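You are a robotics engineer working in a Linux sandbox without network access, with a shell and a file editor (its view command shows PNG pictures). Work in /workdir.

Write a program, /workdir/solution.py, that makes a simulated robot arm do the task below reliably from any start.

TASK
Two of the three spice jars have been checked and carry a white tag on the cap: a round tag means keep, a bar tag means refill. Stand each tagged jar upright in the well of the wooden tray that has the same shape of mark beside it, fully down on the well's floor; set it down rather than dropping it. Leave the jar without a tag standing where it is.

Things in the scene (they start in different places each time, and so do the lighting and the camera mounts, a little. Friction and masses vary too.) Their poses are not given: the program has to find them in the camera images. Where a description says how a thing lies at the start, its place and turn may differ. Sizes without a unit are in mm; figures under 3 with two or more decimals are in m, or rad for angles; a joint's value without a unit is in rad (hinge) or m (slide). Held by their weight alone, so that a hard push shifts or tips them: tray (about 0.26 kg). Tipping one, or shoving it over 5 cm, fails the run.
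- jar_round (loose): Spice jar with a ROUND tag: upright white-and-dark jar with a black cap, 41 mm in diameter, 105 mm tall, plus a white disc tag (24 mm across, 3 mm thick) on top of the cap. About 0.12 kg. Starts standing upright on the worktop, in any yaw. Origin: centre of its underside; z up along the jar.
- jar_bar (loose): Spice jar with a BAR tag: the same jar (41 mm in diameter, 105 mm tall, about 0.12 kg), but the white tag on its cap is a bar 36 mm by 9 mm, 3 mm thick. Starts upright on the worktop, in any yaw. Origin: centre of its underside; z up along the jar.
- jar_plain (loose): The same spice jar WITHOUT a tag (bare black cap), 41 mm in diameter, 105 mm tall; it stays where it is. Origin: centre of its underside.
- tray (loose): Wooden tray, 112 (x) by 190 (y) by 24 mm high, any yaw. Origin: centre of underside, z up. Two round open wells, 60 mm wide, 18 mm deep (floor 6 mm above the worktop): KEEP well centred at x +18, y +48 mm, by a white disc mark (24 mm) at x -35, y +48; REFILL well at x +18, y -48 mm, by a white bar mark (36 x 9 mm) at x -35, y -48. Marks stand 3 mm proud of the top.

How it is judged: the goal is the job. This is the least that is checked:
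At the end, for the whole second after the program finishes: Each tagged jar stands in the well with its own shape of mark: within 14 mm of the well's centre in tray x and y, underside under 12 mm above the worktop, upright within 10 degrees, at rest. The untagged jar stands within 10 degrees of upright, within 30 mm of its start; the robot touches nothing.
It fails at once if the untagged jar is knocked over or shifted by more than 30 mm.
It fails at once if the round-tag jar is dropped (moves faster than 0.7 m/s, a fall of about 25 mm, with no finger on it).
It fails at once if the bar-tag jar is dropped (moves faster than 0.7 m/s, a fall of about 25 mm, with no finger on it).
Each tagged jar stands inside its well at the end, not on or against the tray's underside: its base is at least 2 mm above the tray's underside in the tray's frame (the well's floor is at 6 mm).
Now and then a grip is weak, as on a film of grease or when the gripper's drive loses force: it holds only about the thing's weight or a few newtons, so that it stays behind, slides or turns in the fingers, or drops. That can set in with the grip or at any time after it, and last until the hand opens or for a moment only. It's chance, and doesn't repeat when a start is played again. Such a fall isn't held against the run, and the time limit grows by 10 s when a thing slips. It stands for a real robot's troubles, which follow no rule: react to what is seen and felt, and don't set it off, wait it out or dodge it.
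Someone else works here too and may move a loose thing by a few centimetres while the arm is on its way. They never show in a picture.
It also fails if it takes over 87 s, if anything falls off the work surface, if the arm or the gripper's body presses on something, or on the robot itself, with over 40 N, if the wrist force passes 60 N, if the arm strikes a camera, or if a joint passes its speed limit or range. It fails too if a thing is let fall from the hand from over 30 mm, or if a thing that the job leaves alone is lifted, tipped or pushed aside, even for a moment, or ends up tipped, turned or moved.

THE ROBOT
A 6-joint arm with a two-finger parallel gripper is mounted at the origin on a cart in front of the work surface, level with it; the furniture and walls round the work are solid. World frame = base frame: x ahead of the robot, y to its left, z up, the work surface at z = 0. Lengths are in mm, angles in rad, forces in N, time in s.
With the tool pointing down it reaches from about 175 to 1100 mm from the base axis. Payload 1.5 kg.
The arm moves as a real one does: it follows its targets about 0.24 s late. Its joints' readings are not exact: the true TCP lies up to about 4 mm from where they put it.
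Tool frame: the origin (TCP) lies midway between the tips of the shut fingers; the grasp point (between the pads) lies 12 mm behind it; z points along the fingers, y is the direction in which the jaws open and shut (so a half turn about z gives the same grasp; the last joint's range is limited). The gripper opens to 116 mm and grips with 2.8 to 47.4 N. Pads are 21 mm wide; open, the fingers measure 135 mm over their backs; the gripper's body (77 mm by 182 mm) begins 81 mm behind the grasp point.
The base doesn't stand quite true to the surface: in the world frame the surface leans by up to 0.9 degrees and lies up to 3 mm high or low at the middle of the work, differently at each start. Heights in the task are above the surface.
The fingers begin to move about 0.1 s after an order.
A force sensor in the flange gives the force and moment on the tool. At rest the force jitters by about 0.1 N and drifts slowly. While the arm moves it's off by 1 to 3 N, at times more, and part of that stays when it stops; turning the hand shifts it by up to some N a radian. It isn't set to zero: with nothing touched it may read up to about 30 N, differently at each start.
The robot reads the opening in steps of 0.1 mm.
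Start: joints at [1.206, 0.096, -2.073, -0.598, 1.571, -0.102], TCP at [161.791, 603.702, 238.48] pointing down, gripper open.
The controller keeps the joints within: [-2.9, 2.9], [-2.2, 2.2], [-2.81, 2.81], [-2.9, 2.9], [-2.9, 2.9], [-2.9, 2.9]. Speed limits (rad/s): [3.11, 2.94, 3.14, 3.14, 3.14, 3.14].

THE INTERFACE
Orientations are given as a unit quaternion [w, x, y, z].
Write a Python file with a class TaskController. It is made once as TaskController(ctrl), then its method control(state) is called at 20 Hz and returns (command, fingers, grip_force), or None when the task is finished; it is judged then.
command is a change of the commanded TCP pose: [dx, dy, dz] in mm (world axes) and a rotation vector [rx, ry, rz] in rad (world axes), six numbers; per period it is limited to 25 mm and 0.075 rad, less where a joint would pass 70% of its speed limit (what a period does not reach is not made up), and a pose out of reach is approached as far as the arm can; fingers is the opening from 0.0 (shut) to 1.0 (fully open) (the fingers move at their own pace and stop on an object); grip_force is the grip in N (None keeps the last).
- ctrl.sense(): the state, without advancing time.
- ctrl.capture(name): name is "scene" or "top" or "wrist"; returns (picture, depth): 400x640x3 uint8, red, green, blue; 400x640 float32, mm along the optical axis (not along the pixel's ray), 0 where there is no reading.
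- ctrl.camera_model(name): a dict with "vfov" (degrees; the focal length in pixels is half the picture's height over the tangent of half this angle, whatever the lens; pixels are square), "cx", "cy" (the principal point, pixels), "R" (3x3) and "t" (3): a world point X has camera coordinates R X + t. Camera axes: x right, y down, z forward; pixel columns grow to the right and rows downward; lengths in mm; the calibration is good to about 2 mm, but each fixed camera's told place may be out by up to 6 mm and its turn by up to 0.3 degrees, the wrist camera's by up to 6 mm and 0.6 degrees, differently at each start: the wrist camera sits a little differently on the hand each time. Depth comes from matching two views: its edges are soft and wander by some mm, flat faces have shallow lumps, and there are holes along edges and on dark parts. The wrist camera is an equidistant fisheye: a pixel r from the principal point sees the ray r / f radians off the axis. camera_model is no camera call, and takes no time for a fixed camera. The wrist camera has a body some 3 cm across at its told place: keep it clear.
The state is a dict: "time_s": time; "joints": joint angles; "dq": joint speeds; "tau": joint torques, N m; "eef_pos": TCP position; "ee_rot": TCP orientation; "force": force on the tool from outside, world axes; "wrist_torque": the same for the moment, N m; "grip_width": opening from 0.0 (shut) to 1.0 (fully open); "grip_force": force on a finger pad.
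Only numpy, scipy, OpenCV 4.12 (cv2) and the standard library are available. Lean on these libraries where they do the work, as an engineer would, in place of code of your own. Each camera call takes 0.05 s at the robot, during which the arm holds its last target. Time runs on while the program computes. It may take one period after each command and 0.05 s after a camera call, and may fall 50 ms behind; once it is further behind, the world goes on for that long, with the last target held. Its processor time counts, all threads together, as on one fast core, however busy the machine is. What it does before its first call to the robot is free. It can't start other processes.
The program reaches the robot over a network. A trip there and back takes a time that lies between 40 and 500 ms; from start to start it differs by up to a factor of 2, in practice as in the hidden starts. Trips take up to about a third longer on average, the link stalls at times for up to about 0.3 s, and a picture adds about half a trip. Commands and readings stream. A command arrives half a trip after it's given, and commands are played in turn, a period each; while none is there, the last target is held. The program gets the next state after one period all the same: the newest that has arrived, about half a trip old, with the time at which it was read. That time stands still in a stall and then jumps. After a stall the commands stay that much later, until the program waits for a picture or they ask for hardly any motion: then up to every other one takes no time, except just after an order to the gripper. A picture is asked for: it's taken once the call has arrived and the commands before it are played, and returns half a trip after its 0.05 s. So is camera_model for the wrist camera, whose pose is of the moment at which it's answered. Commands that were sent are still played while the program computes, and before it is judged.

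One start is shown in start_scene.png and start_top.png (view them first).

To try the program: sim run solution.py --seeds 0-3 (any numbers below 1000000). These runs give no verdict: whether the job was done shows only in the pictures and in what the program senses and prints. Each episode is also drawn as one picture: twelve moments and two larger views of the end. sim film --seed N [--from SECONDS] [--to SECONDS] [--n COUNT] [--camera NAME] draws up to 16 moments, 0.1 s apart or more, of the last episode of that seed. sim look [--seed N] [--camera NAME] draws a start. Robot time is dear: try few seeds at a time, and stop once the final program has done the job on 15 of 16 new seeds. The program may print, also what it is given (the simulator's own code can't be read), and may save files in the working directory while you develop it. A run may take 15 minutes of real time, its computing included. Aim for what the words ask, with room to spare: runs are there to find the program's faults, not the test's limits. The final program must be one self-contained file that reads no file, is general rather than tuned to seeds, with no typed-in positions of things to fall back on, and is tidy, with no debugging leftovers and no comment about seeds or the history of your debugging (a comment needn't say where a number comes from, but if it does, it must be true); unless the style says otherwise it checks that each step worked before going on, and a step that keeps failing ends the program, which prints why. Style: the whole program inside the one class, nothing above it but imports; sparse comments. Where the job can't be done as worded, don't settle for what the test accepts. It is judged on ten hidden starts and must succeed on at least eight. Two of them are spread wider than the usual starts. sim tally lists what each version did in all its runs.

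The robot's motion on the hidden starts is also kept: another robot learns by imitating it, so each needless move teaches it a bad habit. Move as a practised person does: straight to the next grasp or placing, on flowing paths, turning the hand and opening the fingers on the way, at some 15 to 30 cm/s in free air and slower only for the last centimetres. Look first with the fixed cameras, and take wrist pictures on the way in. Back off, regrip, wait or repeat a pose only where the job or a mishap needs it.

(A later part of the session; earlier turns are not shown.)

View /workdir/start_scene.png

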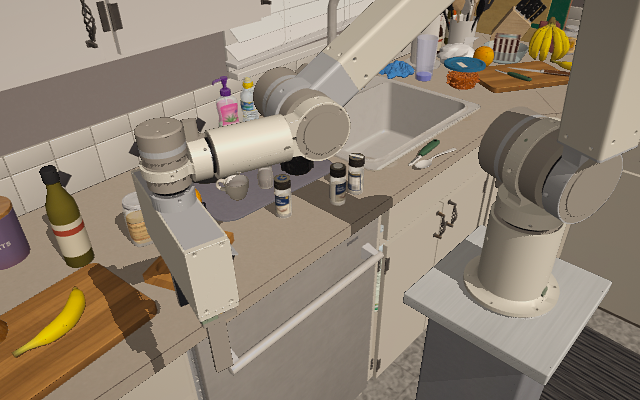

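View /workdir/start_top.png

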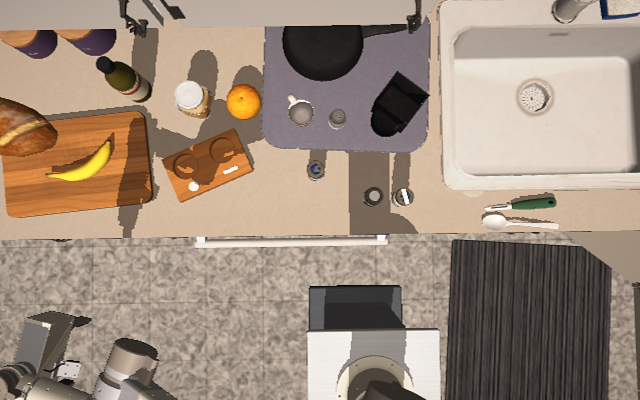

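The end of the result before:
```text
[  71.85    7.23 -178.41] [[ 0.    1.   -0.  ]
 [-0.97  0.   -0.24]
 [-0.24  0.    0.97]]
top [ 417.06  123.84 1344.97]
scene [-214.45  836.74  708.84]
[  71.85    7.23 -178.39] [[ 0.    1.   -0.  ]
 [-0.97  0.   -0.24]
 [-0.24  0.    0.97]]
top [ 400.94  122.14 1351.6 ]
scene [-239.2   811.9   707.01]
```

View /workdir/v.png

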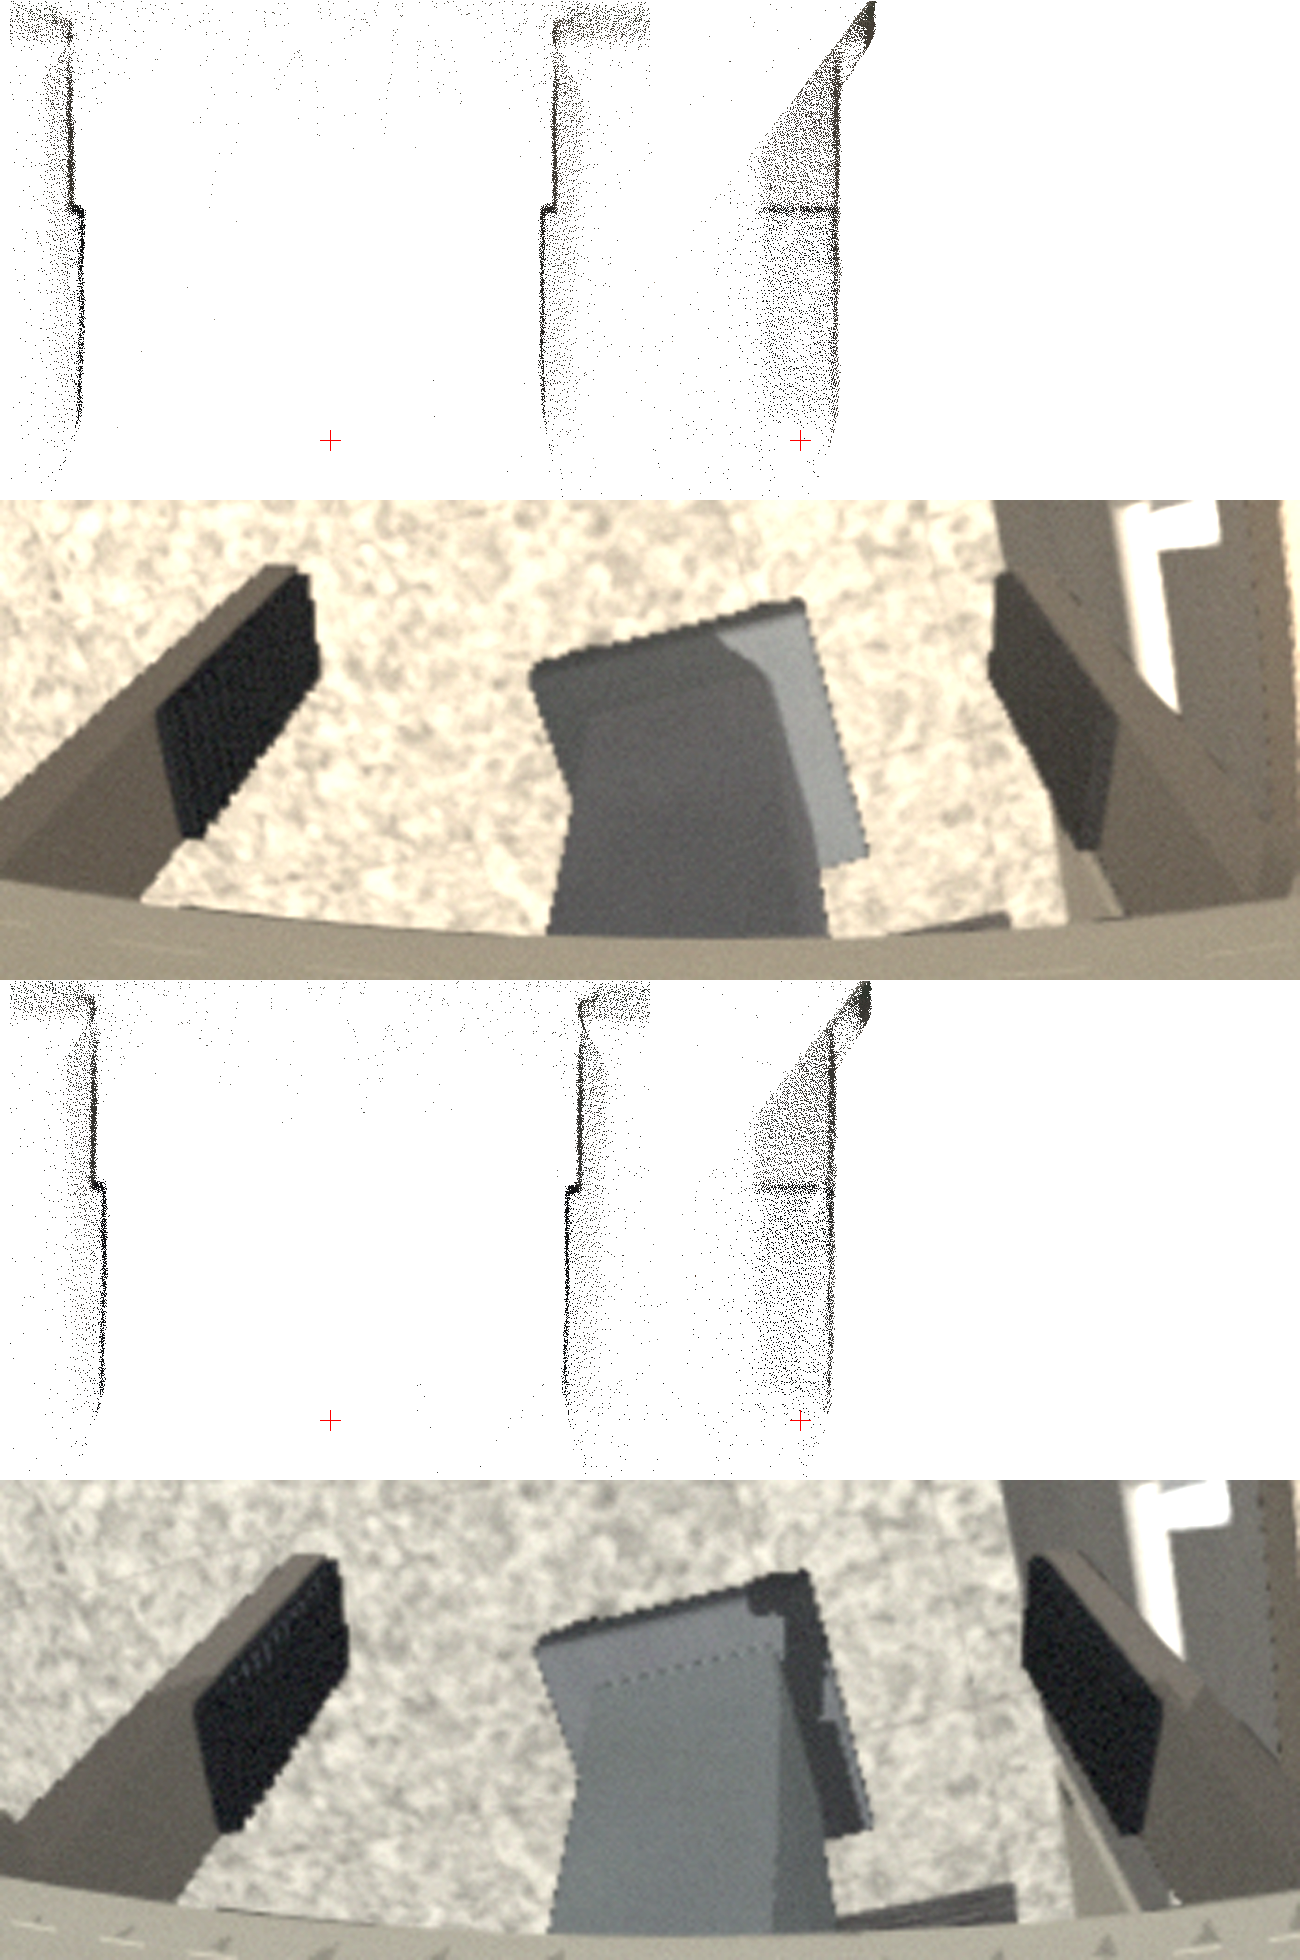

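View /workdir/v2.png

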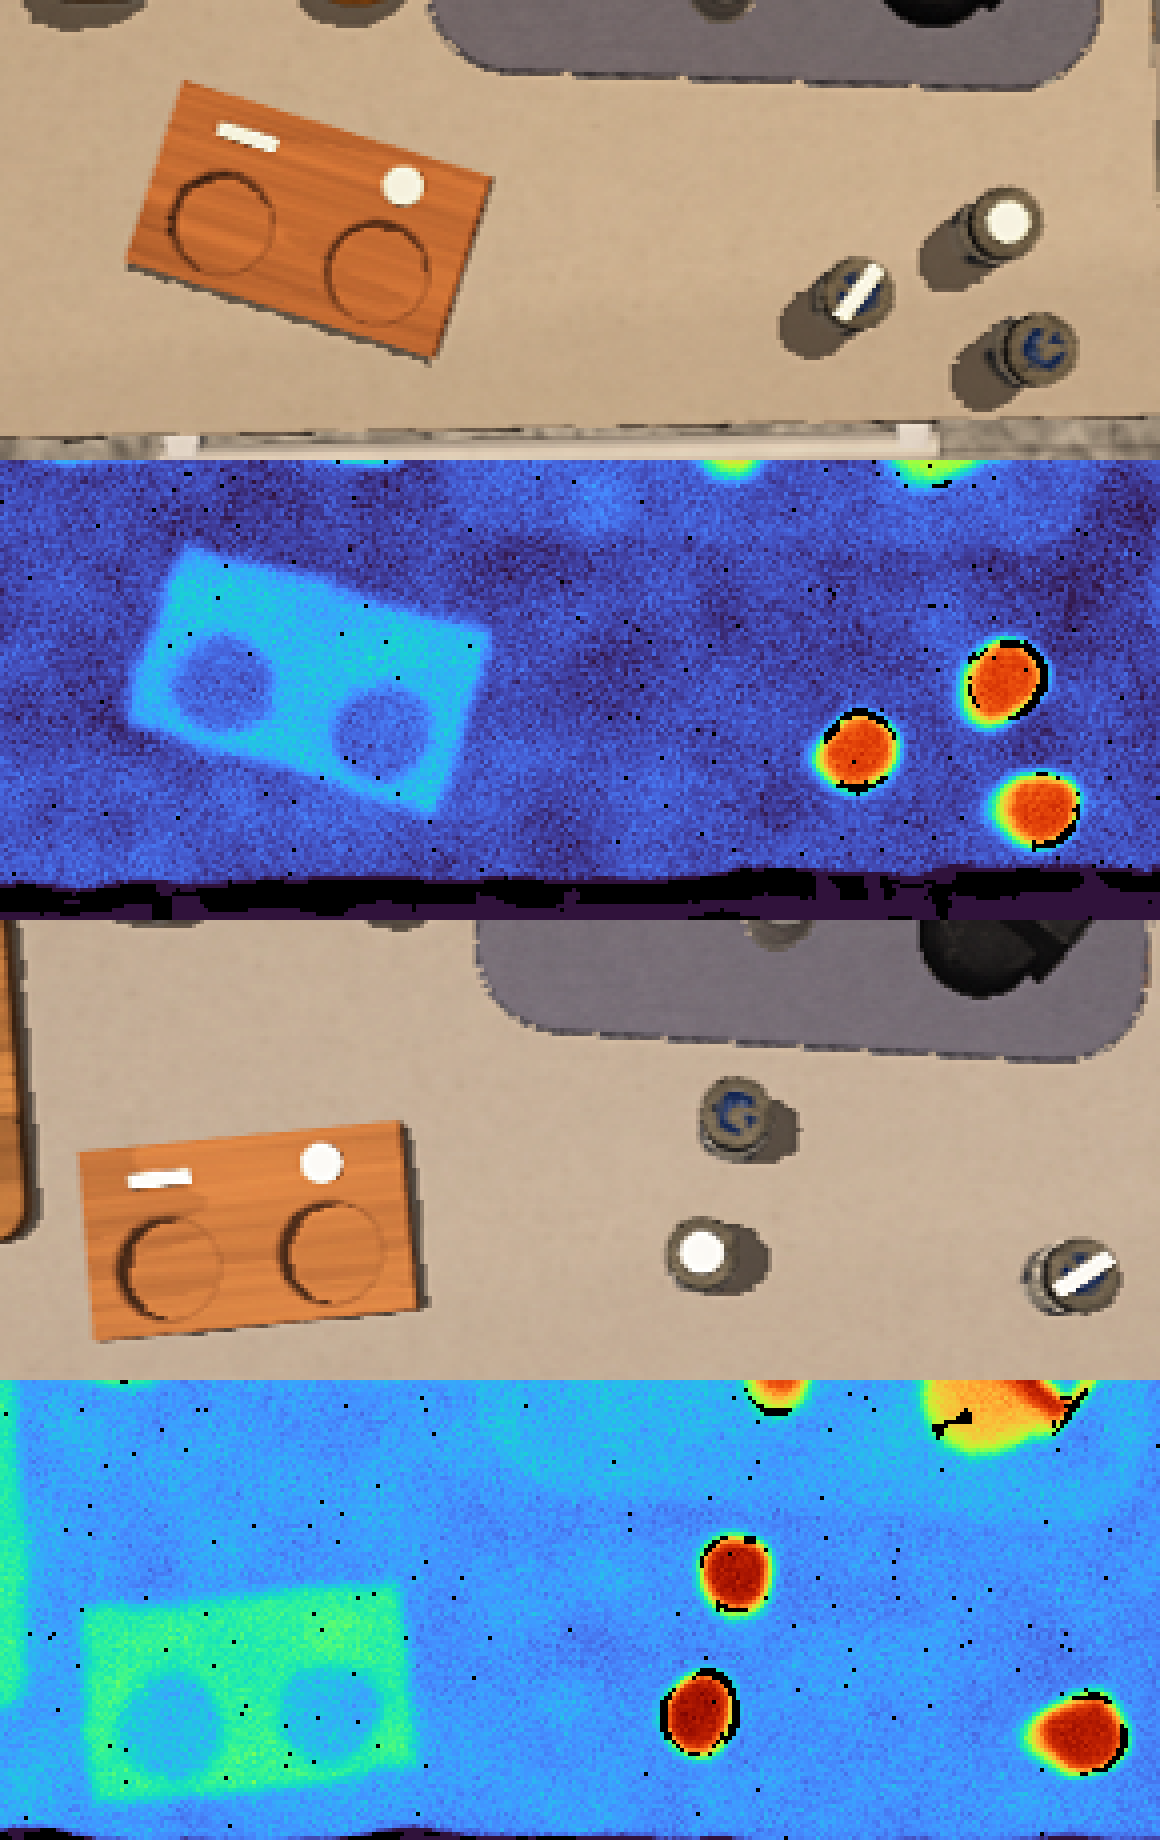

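```bash
cd /workdir; cat > solution.py <<'E'
import cv2
import numpy as np
from scipy.ndimage import gaussian_filter1d
from scipy.optimize import least_squares
from scipy.spatial import cKDTree
from scipy.spatial.transform import Rotation


class TaskController:
    DT = 0.05
    STROKE = 116.0
    RADIUS, TALL, TAG = 20.5, 105.0, 108.0
    MARK_Z, FLOOR_Z = 27.0, 6.0
    WELL = {"round": (18.0, 48.0), "bar": (18.0, -48.0)}
    HOLD_Z = 60.0
    HOVER_Z = 135.0
    CARRY_Z = 48.0
    GRIP = 12.0

    def __init__(self, ctrl):
        cv2.setNumThreads(1)
        self.ctrl = ctrl
        self.fingers = 1.0
        self.rays = {}
        self.stamps = self.make_stamps()
        self.job = self.run()

    def control(self, state):
        self.state = state
        try:
            return next(self.job), self.fingers, self.GRIP
        except StopIteration:
            return None

    @staticmethod
    def down(yaw):
        return Rotation.from_euler("xz", [np.pi, yaw])

    @staticmethod
    def wrap(a):
        return (a + np.pi) % (2 * np.pi) - np.pi

    @staticmethod
    def make_stamps():
        y, x = (np.mgrid[:156, :156] - 77.5) / 4
        shapes = [("round", np.hypot(x, y) < 12)]
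        for a in np.arange(18) * np.pi / 18:
            u, v = x * np.cos(a) + y * np.sin(a), y * np.cos(a) - x * np.sin(a)
            shapes.append(("bar", (abs(u) < 18) & (abs(v) < 4.5)))
        small = lambda m: cv2.resize(np.float32(m), (39, 39), interpolation=cv2.INTER_AREA)
        return [(k, small(m)) for k, m in shapes]

    def cloud(self, name, depth, cam):
        if name not in self.rays:
            f = depth.shape[0] / 2 / np.tan(np.radians(cam["vfov"]) / 2)
            v, u = np.indices(depth.shape)
            u, v = (u - cam["cx"]) / f, (v - cam["cy"]) / f
            r = np.hypot(u, v) + 1e-9
            k = np.tan(r) / r if name == "wrist" else 1.0
            self.rays[name] = np.float32(np.dstack([u * k, v * k, np.ones_like(u)]))
        return self.rays[name] * np.where(depth > 0, depth, np.nan)[..., None]

    def step(self, pos, rot):
        cmd = np.r_[pos - self.pos, (rot * self.rot.inv()).as_rotvec()]
        self.pos, self.rot = np.array(pos), rot
        return cmd

    def wait(self, n):
        for _ in range(n):
            yield np.zeros(6)

    def line(self, p, yaw, T):
        p0, y0 = self.pos.copy(), self.yaw
        n = int(T / self.DT)
        for i in range(1, n + 1):
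            s = i / n
            s = s ** 3 * (10 - 15 * s + 6 * s * s)
            yield self.step(p0 + (p - p0) * s, self.down(y0 + (yaw - y0) * s))
        self.yaw = yaw

    def run(self):
        self.pos = np.array(self.state["eef_pos"])
        self.rot = Rotation.from_quat(np.roll(self.state["ee_rot"], -1))
        self.yaw = self.rot.as_euler("xyz")[2]
        img, depth = self.ctrl.capture("top")
        cam = self.ctrl.camera_model("top")
        self.ctrl.camera_model("wrist")
        self.ctrl.capture("wrist")
        import sys
        P = (self.cloud("top", depth, cam) - cam["t"]) @ cam["R"]
        C = -cam["R"].T @ cam["t"]
        z0 = np.nanmedian(P[150:220, 270:420, 2])
        P = C + (P - C) * C[2] / (C[2] - z0)
        m = np.uint8(img.min(2) > 0.85 * np.percentile(img[130:240, 150:440].min(2), 99.8))
        n, lab, st, ce = cv2.connectedComponentsWithStats(m)
        F = {}
        for i in range(1, n):
            if 40 < st[i, 4] < 150:
                q = P[lab == i]; c = np.nanmedian(q, 0)
                e = np.linalg.eigvalsh(np.cov(np.argwhere(lab == i).T))
                if 350 < c[0] < 570 and -200 < c[1] < 480:
                    F["bar" if e[1] > 4 * e[0] else "round", "jar" if c[2] > 80 else "mark"] = c[:2]
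        print(F)
        ey = F["round", "mark"] - F["bar", "mark"]; ey /= np.linalg.norm(ey)
        ex = np.array([ey[1], -ey[0]])
        yaw = np.arctan2(-ex[1], -ex[0])
        yaw = np.clip(yaw, -2.3, 2.3)
        self.fingers = 0.7
        for k in sorted(("round", "bar"), key=lambda k: -F[k, "jar"][1]):
            j = F[k, "jar"]; w = F[k, "mark"] + 53 * ex
            yield from self.line(np.r_[j, 170], yaw, 3 if k else 2)
            yield from self.line(np.r_[j, 135], yaw, .5)
            self.ctrl.capture("wrist")
            yield from self.wait(12)
            self.ctrl.capture("wrist")
            yield from self.line(np.r_[j, 60], yaw, 1)
            yield from self.wait(5)
            self.fingers = 0
            yield from self.wait(20)
            yield from self.line(np.r_[j, 108], yaw, .6)
            self.ctrl.capture("wrist")
            yield from self.line(np.r_[j, 190], yaw, .8)
            yield from self.line(np.r_[w, 190], yaw, 2)
            yield from self.line(np.r_[w, 108], yaw, .8)
            yield from self.wait(10)
            self.ctrl.capture("wrist")
            yield from self.line(np.r_[w, 74], yaw, 1)
            yield from self.wait(8)
            f0 = self.state["force"][2]
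            while self.state["force"][2] < f0 + 4 and self.pos[2] > 52:
                yield self.step(self.pos - [0, 0, .4], self.rot)
            yield from self.wait(8)
            self.fingers = 0.7
            yield from self.wait(12)
            yield from self.line(np.r_[w, 150], yaw, .8)
        yield from self.wait(10)
        self.ctrl.capture("wrist")
E
cat > hook.py <<'E'

import pickle as _pk, os as _os, time as _tm
_Base = TaskController
class _Ctrl:
    def __init__(s,c,o): s.c=c; s.o=o
    def sense(s): return s.c.sense()
    def camera_model(s,n):
        m=s.c.camera_model(n); s.o._log['cams'][n]=m; return m
    def capture(s,n):
        r=s.c.capture(n); s.o._log['pics'].append(dict(name=n,img=r[0],depth=r[1],tick=len(s.o._log['ticks']),after=s.c.sense(),pos=s.o.pos.copy(),rot=s.o.rot.as_quat())); return r
class TaskController(_Base):
    def __init__(s,c):
        s._log=dict(cams={},pics=[],ticks=[])
        super().__init__(_Ctrl(c,s))
    def _save(s):
        k='%.0f_%.0f'%tuple(s._log['cams']['top']['t'][:2]*10)
        _pk.dump(s._log,open(f'/workdir/data/r{k}.pkl','wb')); print('log',k)
    def control(s,st):
        try: r=super().control(st)
        except BaseException:
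            s._save(); raise
        s._log['ticks'].append(dict(st=st,pos=s.pos.copy(),rot=s.rot.as_quat(),fingers=s.fingers))
        if r is None: s._save()
        return r
E
cat solution.py hook.py > dev.py; sim run dev.py --seeds 0-1
```

```text
seed 0: ran (38.73 s, 0.13 s of it while the program computed)
  peaks (forces smoothed over 0.04 s; joint_speed as a share of its limit): {'wrist_N': 24.24, 'joint_speed': 0.32}
  printed:
    {('round', 'mark'): array([516.80565309, 351.70440335]), ('bar', 'mark'): array([507.31673154, 448.6889191 ]), ('round', 'jar'): array([459.81103889, 126.53261064]), ('bar', 'jar'): array([449.01360691, -85.16633714])}
    log 1302_4846
seed 1: ran (38.33 s, 0.06 s of it while the program computed)
  peaks (forces smoothed over 0.04 s; joint_speed as a share of its limit): {'wrist_N': 26.09, 'joint_speed': 0.3}
  printed:
    {('bar', 'mark'): array([550.50277878, 373.22949338]), ('round', 'mark'): array([ 503.91348627, -191.80268959]), ('round', 'jar'): array([488.15974018, -60.37680115]), ('bar', 'jar'): array([452.12747934,  22.67599505])}
    log 1225_4490
seed 0 drawn, picture: /workdir/pics/film_4_0.png
seed 1 drawn, picture: /workdir/pics/film_4_1.png
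2 run
```

View /workdir/pics/film_4_0.png

```bash
cd /workdir; cat > show.py <<'E'
import pickle,sys,cv2,numpy as np
L=pickle.load(open(f'data/r{sys.argv[1]}.pkl','rb'))
idx=[int(a) for a in sys.argv[2:]] or range(len(L['pics']))
ims=[]
for i in idx:
    p=L['pics'][i];im=p['img'][...,::-1].copy();cv2.putText(im,f"{i} t={p['after']['time_s']:.1f}",(5,20),0,.6,(0,255,0),2);ims.append(im)
while len(ims)%3: ims.append(ims[0]*0)
cv2.imwrite('v.png',np.vstack([np.hstack(ims[i:i+3]) for i in range(0,len(ims),3)]))
E
python3 show.py 1302_4846 2 3 4 5 6 7 8 9 10
python3 - <<'E'
import pickle,numpy as np
np.set_printoptions(precision=1,suppress=True,linewidth=200)
L=pickle.load(open('data/r1302_4846.pkl','rb'))
for i,t in enumerate(L['ticks'][60:330]):
    s=t['st']
    if i%2==0:print(i+60,'%.2f'%s['time_s'],t['pos'],s['eef_pos'],s['force'],t['fingers'],'%.1f %.1f'%(s['grip_width']*116,s['grip_force']))
E
```

View /workdir/v.png

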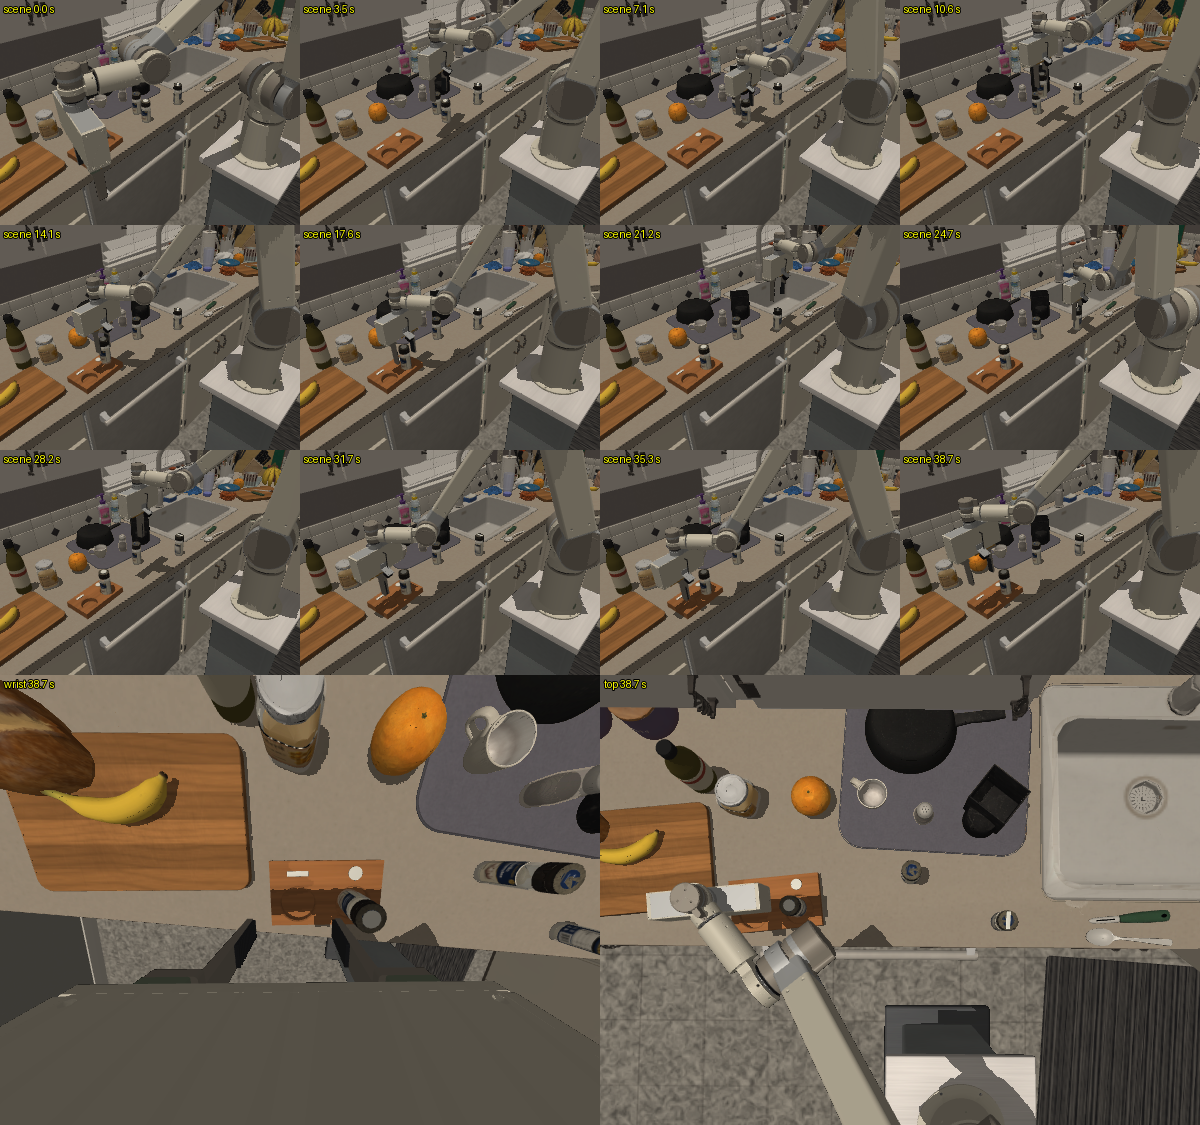

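```text
60 3.89 [459.8 126.5 169.7] [445.  143.2 171.8] [ 14.5  13.5 -31.2] 0.7 81.2 0.0
62 4.01 [459.8 126.5 164.3] [452.7 135.7 171.8] [ 14.4  13.9 -30.6] 0.7 81.2 0.0
64 4.11 [459.8 126.5 152.5] [456.2 131.7 171.4] [ 14.6  13.3 -30.4] 0.7 81.2 0.0
66 4.20 [459.8 126.5 140.7] [457.9 129.5 170.9] [ 14.4  13.3 -30.3] 0.7 81.2 0.0
68 4.31 [459.8 126.5 135.3] [458.9 128.3 170.6] [ 14.4  13.3 -31. ] 0.7 81.2 0.0
70 4.40 [459.8 126.5 135. ] [460.3 128.  169.6] [ 13.5  13.4 -30.4] 0.7 81.2 0.0
72 4.89 [459.8 126.5 135. ] [460.  127.1 137.2] [ 14.5  13.1 -30.6] 0.7 81.2 0.0
74 4.98 [459.8 126.5 135. ] [460.4 127.1 137.1] [ 14.5  13.2 -30.5] 0.7 81.2 0.0
76 5.08 [459.8 126.5 135. ] [460.6 127.1 137. ] [ 14.4  13.  -30.5] 0.7 81.2 0.0
78 5.18 [459.8 126.5 135. ] [460.4 127.1 136.6] [ 14.3  13.  -30.5] 0.7 81.2 0.0
80 5.28 [459.8 126.5 135. ] [460.2 127.1 136.3] [ 14.4  13.  -30.4] 0.7 81.2 0.0
82 5.39 [459.8 126.5 134.9] [460.1 127.  136. ] [ 14.3  13.1 -30.3] 0.7 81.2 0.0
84 5.88 [459.8 126.5 133. ] [460.  127.  135.8] [ 14.4  13.  -30.3] 0.7 81.2 0.0
86 5.98 [459.8 126.5 127.2] [460.  127.  135.8] [ 14.3  13.1 -30.3] 0.7 81.2 0.0
88 6.08 [459.8 126.5 117.4] [460.  126.9 135.8] [ 14.5  13.2 -30.4] 0.7 81.2 0.0
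90 6.18 [459.8 126.5 104.5] [459.9 126.9 135.6] [ 14.3  13.1 -30.3] 0.7 81.2 0.0
92 6.28 [459.8 126.5  90.5] [460.3 127.  134.9] [ 14.   13.1 -30.2] 0.7 81.2 0.0
94 6.38 [459.8 126.5  77.6] [460.6 127.  132.2] [ 14.8  13.2 -30.1] 0.7 81.2 0.0
96 6.47 [459.8 126.5  67.8] [460.7 127.  125.8] [ 14.   13.4 -29.6] 0.7 81.2 0.0
98 6.58 [459.8 126.5  62. ] [460.5 127.  115. ] [ 14.   12.8 -30.1] 0.7 81.2 0.0
100 6.67 [459.8 126.5  60.1] [460.3 127.  104.2] [ 14.4  13.1 -29.8] 0.7 81.2 0.0
102 6.78 [459.8 126.5  60. ] [460.  126.9  90.6] [ 14.   12.8 -30.4] 0.7 81.2 0.0
104 6.88 [459.8 126.5  60. ] [459.5 126.9  79.7] [ 14.7  13.  -29.8] 0.7 81.2 0.0
106 6.98 [459.8 126.5  60. ] [459.  126.8  69.7] [ 14.4  13.2 -30.5] 0.7 81.2 0.0
108 7.08 [459.8 126.5  60. ] [459.  126.8  64.4] [ 14.6  13.2 -30.5] 0 81.2 0.0
110 7.18 [459.8 126.5  60. ] [459.6 126.9  62.5] [ 14.2  13.5 -30.1] 0 81.2 0.0
112 7.28 [459.8 126.5  60. ] [460.1 127.   62.1] [ 14.5  13.3 -30.6] 0 81.2 0.0
114 7.38 [459.8 126.5  60. ] [460.3 127.   61.8] [ 14.8  13.2 -30.4] 0 80.3 0.0
116 7.47 [459.8 126.5  60. ] [460.3 127.   61.5] [ 14.6  13.1 -30.5] 0 70.1 0.0
118 7.57 [459.8 126.5  60. ] [460.2 127.   61.3] [ 14.6  13.2 -30.3] 0 58.5 0.0
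120 7.68 [459.8 126.5  60. ] [460.1 127.   61.1] [ 14.4  13.6 -30.2] 0 43.2 0.4
122 7.76 [459.8 126.5  60. ] [460.1 127.   61. ] [ 14.2  13.3 -29. ] 0 40.5 12.0
124 7.88 [459.8 126.5  60. ] [460.2 127.   61. ] [ 14.   12.9 -28.1] 0 40.5 12.0
126 7.96 [459.8 126.5  60. ] [460.2 127.   61. ] [ 13.8  13.1 -27.4] 0 40.5 12.0
128 8.07 [459.8 126.5  62.2] [460.2 127.   61. ] [ 14.1  13.2 -26.8] 0 40.5 12.0
130 8.18 [459.8 126.5  72.3] [460.2 127.   61. ] [ 13.8  13.1 -25.9] 0 40.5 12.0
132 8.28 [459.8 126.5  88.1] [460.2 127.   61. ] [ 13.5  13.  -25.4] 0 40.5 12.0
134 8.38 [459.8 126.5 101.8] [460.2 127.   61. ] [ 13.7  13.1 -25.4] 0 40.5 12.0
136 8.48 [459.8 126.5 107.7] [460.2 127.   61.1] [ 14.8  13.3 -30.8] 0 40.5 12.0
138 8.58 [459.8 126.5 108.2] [458.1 126.7  63.3] [ 14.5  13.3 -33.5] 0 40.5 12.0
140 9.06 [459.8 126.5 112. ] [457.8 126.6 104.3] [ 13.8  12.9 -32. ] 0 40.5 12.0
142 9.15 [459.8 126.5 122.8] [458.7 126.8 106.1] [ 14.4  13.1 -32.1] 0 40.5 12.0
144 9.25 [459.8 126.5 139.5] [459.  126.8 106.9] [ 14.2  13.1 -32. ] 0 40.5 12.0
146 9.35 [459.8 126.5 158.5] [459.1 126.8 107.6] [ 14.6  13.1 -32.3] 0 40.5 12.0
148 9.45 [459.8 126.5 175.2] [459.  126.8 109.3] [ 14.3  13.2 -32.5] 0 40.5 12.0
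150 9.55 [459.8 126.5 186. ] [458.7 126.8 114.6] [ 14.4  13.1 -33.2] 0 40.5 12.0
152 9.65 [459.8 126.5 189.8] [459.  126.8 125.5] [ 14.8  12.3 -32.4] 0 40.5 12.0
154 9.76 [459.8 126.6 190. ] [460.3 127.  139.9] [ 14.9  13.  -32. ] 0 40.5 12.0
156 9.86 [459.8 127.4 190. ] [460.1 127.  152.5] [ 13.7  13.  -32.5] 0 40.5 12.0
158 9.96 [459.9 130.1 190. ] [460.3 127.  166.6] [ 13.8  13.  -32.7] 0 40.5 12.0
160 10.06 [460.  135.4 190. ] [461.  127.1 179. ] [ 14.9  14.1 -31.6] 0 40.5 12.0
162 10.16 [460.1 143.9 190. ] [461.1 127.1 186.3] [ 14.4  13.6 -32. ] 0 40.5 12.0
164 10.26 [460.4 155.5 190. ] [460.5 127.  188.7] [ 14.1  13.1 -32.3] 0 40.5 12.0
166 10.35 [460.7 170.  190. ] [460.2 127.  189. ] [ 14.5  12.8 -32.4] 0 40.5 12.0
168 10.46 [461.  187.1 190. ] [460.5 129.1 190. ] [ 14.6  12.7 -32.6] 0 40.5 12.0
170 10.55 [461.3 206.1 190. ] [461.  134.6 191.9] [ 14.7  12.4 -31.3] 0 40.5 12.0
172 10.66 [461.7 226.2 190. ] [461.1 144.7 192.8] [ 15.2  11.6 -31.3] 0 40.5 12.0
174 10.76 [462.1 246.8 190. ] [460.8 156.7 191.9] [ 13.7  11.8 -31. ] 0 40.5 12.0
176 10.84 [462.5 267.  190. ] [460.5 168.6 191. ] [ 14.2  12.  -32.5] 0 40.5 12.0
178 10.95 [462.9 286.  190. ] [460.3 186.2 190.2] [ 15.3  12.  -32.1] 0 40.5 12.0
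180 11.06 [463.2 303.1 190. ] [460.2 205.8 189.8] [ 14.9  12.8 -31.7] 0 40.5 12.0
182 11.13 [463.5 317.6 190. ] [460.6 220.3 189.9] [ 14.1  12.2 -31.6] 0 40.5 12.0
184 11.25 [463.7 329.2 190. ] [461.1 243.5 189.9] [ 14.4  13.1 -31.6] 0 40.5 12.0
186 11.36 [463.9 337.6 190. ] [461.4 264.7 189.9] [ 14.1  12.3 -31.8] 0 40.5 12.0
188 11.44 [464. 343. 190.] [461.7 280.3 189.9] [ 14.3  12.1 -33.1] 0 40.5 12.0
190 11.56 [464.  345.7 190. ] [462.5 300.2 190.2] [ 13.9  12.8 -31.7] 0 40.5 12.0
192 11.64 [464.1 346.5 190. ] [463.1 312.5 190.4] [ 14.3  12.5 -30.7] 0 40.5 12.0
194 11.74 [464.1 346.5 189.8] [463.6 324.5 190.6] [ 14.7  11.9 -31.8] 0 40.5 12.0
196 11.86 [464.1 346.5 186. ] [463.9 334.8 190.7] [ 14.   12.8 -31.6] 0 40.5 12.0
198 11.96 [464.1 346.5 175.2] [464.1 340.5 190.7] [ 15.   12.9 -32.2] 0 40.5 12.0
200 12.06 [464.1 346.5 158.5] [464.2 343.8 190.8] [ 14.5  13.2 -32.2] 0 40.5 12.0
202 12.14 [464.1 346.5 139.5] [464.2 345.2 190.7] [ 14.6  12.8 -32. ] 0 40.5 12.0
204 12.26 [464.1 346.5 122.8] [464.7 346.4 189.7] [ 14.1  13.3 -31.5] 0 40.5 12.0
206 12.35 [464.1 346.5 112. ] [466.6 347.8 186.8] [ 14.3  13.2 -31.2] 0 40.5 12.0
208 12.46 [464.1 346.5 108.2] [469.3 349.7 178. ] [ 14.   13.7 -30.1] 0 40.5 12.0
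210 12.55 [464.1 346.5 108. ] [469.  349.6 163.6] [ 14.3  13.9 -30.6] 0 40.5 12.0
212 12.65 [464.1 346.5 108. ] [468.2 349.2 146.2] [ 14.6  13.4 -31.3] 0 40.5 12.0
214 12.76 [464.1 346.5 108. ] [467.5 348.8 129.6] [ 14.1  13.2 -31.6] 0 40.5 12.0
216 12.85 [464.1 346.5 108. ] [466.8 348.4 119.7] [ 14.   13.2 -31.8] 0 40.5 12.0
218 12.96 [464.1 346.5 108. ] [465.7 347.7 113.5] [ 14.7  12.9 -31.5] 0 40.5 12.0
220 13.04 [464.1 346.5 108. ] [465.3 347.5 111.7] [ 14.7  13.  -31.4] 0 40.5 12.0
222 13.53 [464.1 346.5 107.1] [464.2 347.3 109.1] [ 14.3  13.5 -31.6] 0 40.5 12.0
224 13.63 [464.1 346.5 104.5] [464.1 347.3 109. ] [ 14.3  13.2 -31.5] 0 40.5 12.0
226 13.72 [464.1 346.5 100. ] [464.1 347.3 108.9] [ 14.1  13.  -31.5] 0 40.5 12.0
228 13.84 [464.1 346.5  94.2] [464.1 347.3 108.8] [ 14.4  13.1 -31.5] 0 40.5 12.0
230 13.94 [464.1 346.5  87.8] [464.1 347.4 108.4] [ 14.   13.2 -31.4] 0 40.5 12.0
232 14.03 [464.1 346.5  82. ] [464.2 347.4 107.4] [ 14.2  13.2 -31.4] 0 40.5 12.0
234 14.14 [464.1 346.5  77.5] [464.2 347.4 104.2] [ 14.5  13.5 -31.6] 0 40.5 12.0
236 14.23 [464.1 346.5  74.9] [464.2 347.4 100.1] [ 14.1  13.2 -31.3] 0 40.5 12.0
238 14.34 [464.1 346.5  74. ] [464.  347.3  94.1] [ 14.4  13.1 -31.4] 0 40.5 12.0
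240 14.43 [464.1 346.5  74. ] [463.9 347.2  88.6] [ 14.4  13.  -32.2] 0 40.5 12.0
242 14.54 [464.1 346.5  74. ] [463.8 347.2  82.9] [ 14.3  13.  -31.7] 0 40.5 12.0
244 14.64 [464.1 346.5  74. ] [463.8 347.1  78.9] [ 14.5  12.7 -32. ] 0 40.5 12.0
246 14.74 [464.1 346.5  74. ] [463.8 347.1  76.6] [ 14.3  13.  -31.9] 0 40.5 12.0
248 14.84 [464.1 346.5  73.6] [464.  347.2  75.7] [ 14.3  13.  -31.7] 0 40.5 12.0
250 14.93 [464.1 346.5  72.8] [464.1 347.3  75.4] [ 14.5  13.1 -31.6] 0 40.5 12.0
252 15.03 [464.1 346.5  72. ] [464.2 347.3  75.3] [ 14.5  13.  -31.5] 0 40.5 12.0
254 15.13 [464.1 346.5  71.2] [464.2 347.3  75.1] [ 14.3  13.2 -31.4] 0 40.5 12.0
256 15.24 [464.1 346.5  70.4] [464.1 347.3  74.9] [ 14.6  13.2 -31.4] 0 40.5 12.0
258 15.34 [464.1 346.5  69.6] [464.1 347.3  74.3] [ 14.2  13.  -31.6] 0 40.5 12.0
260 15.43 [464.1 346.5  68.8] [464.1 347.2  73.7] [ 14.4  13.  -31.6] 0 40.5 12.0
262 15.53 [464.1 346.5  68. ] [464.  347.2  72.9] [ 14.1  12.9 -31.7] 0 40.5 12.0
264 15.63 [464.1 346.5  67.2] [464.  347.2  72.1] [ 14.8  13.  -31.6] 0 40.5 12.0
266 15.74 [464.1 346.5  66.4] [464.  347.2  71.2] [ 14.9  13.2 -31.4] 0 40.5 12.0
268 15.83 [464.1 346.5  65.6] [464.  347.2  70.5] [ 14.5  13.4 -31.5] 0 40.5 12.0
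270 15.94 [464.1 346.5  64.8] [464.  347.2  69.6] [ 14.4  13.6 -31.6] 0 40.5 12.0
272 16.04 [464.1 346.5  64.8] [464.6 347.5  69.4] [ 13.5  12.1 -24.8] 0 40.5 12.0
274 16.12 [464.1 346.5  64.8] [465.  347.8  69.4] [ 12.7  12.  -20.2] 0 40.5 12.0
276 16.23 [464.1 346.5  64.8] [465.6 348.1  69.4] [ 11.9  11.3 -15.1] 0 40.5 12.0
278 16.33 [464.1 346.5  64.8] [466.2 348.5  69.3] [ 10.7  10.8 -10. ] 0 40.5 12.0
280 16.40 [464.1 346.5  64.8] [466.5 348.7  69.3] [10.1 10.4 -7.9] 0.7 40.5 12.0
282 16.53 [464.1 346.5  64.8] [466.7 348.8  69.2] [10.3 10.3 -7.3] 0.7 40.5 12.0
284 16.64 [464.1 346.5  64.8] [466.8 348.8  69.2] [10.  10.1 -6.4] 0.7 40.5 12.0
286 16.72 [464.1 346.5  64.8] [466.8 348.8  69.2] [10.5 10.4 -6.3] 0.7 40.5 12.0
288 16.83 [464.1 346.5  64.8] [465.8 348.3  67.6] [ 14.4  13.1 -30.7] 0.7 47.7 0.0
290 16.94 [464.1 346.5  64.8] [465.3 348.   66.5] [ 14.5  12.8 -30.5] 0.7 61.1 0.0
292 17.04 [464.1 346.5  66.2] [464.7 347.6  66. ] [ 14.3  12.9 -29.9] 0.7 74.1 0.0
294 17.12 [464.1 346.5  73.6] [464.5 347.5  65.8] [ 14.6  13.1 -29.9] 0.7 80.0 0.0
296 17.24 [464.1 346.5  88.2] [464.3 347.4  65.6] [ 14.6  13.2 -30.2] 0.7 81.1 0.0
298 17.34 [464.1 346.5 107.4] [464.2 347.3  65.5] [ 14.7  13.1 -30.3] 0.7 81.2 0.0
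300 17.44 [464.1 346.5 126.6] [463.9 347.1  65.3] [ 14.5  12.8 -30.5] 0.7 81.2 0.0
302 17.53 [464.1 346.5 141.2] [462.7 346.4  64.7] [ 14.7  13.3 -32. ] 0.7 81.2 0.0
304 17.63 [464.1 346.5 148.6] [461.5 345.7  69.6] [ 14.6  13.9 -32.3] 0.7 81.2 0.0
306 17.73 [464.1 346.5 150. ] [460.7 345.2  81.8] [ 13.9  13.5 -31.5] 0.7 81.2 0.0
308 17.84 [464.1 346.4 150. ] [459.1 344.3  98.3] [ 14.5  13.5 -31.1] 0.7 81.2 0.0
310 17.94 [464.  345.4 150.1] [459.2 344.4 115.1] [ 14.3  13.7 -30.3] 0.7 81.2 0.0
312 18.04 [463.9 342.8 150.2] [460.1 344.9 129.8] [ 14.3  13.2 -30.4] 0.7 81.2 0.0
314 18.14 [463.8 338.2 150.4] [461.1 345.5 139.9] [ 13.6  12.9 -30.5] 0.7 81.2 0.0
316 18.23 [463.5 331.2 150.7] [462.3 346.  145. ] [ 13.9  12.5 -30.9] 0.7 81.2 0.0
318 18.34 [463.2 321.5 151.2] [463.2 345.8 147.5] [ 14.4  12.8 -30.9] 0.7 81.2 0.0
320 18.43 [462.8 309.1 151.7] [463.5 345.1 148.5] [ 14.   13.3 -30.7] 0.7 81.2 0.0
322 18.53 [462.2 293.9 152.4] [465.  343.7 150.7] [ 14.1  13.4 -30.5] 0.7 81.2 0.0
324 18.63 [461.6 276.1 153.3] [467.3 341.1 153.7] [ 14.3  14.1 -31.1] 0.7 81.2 0.0
326 18.74 [460.9 255.9 154.2] [466.9 334.  154.2] [ 14.4  13.6 -29.9] 0.7 81.2 0.0
328 18.84 [460.1 233.6 155.2] [464.8 323.9 153.1] [ 14.   14.4 -31. ] 0.7 81.2 0.0
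```

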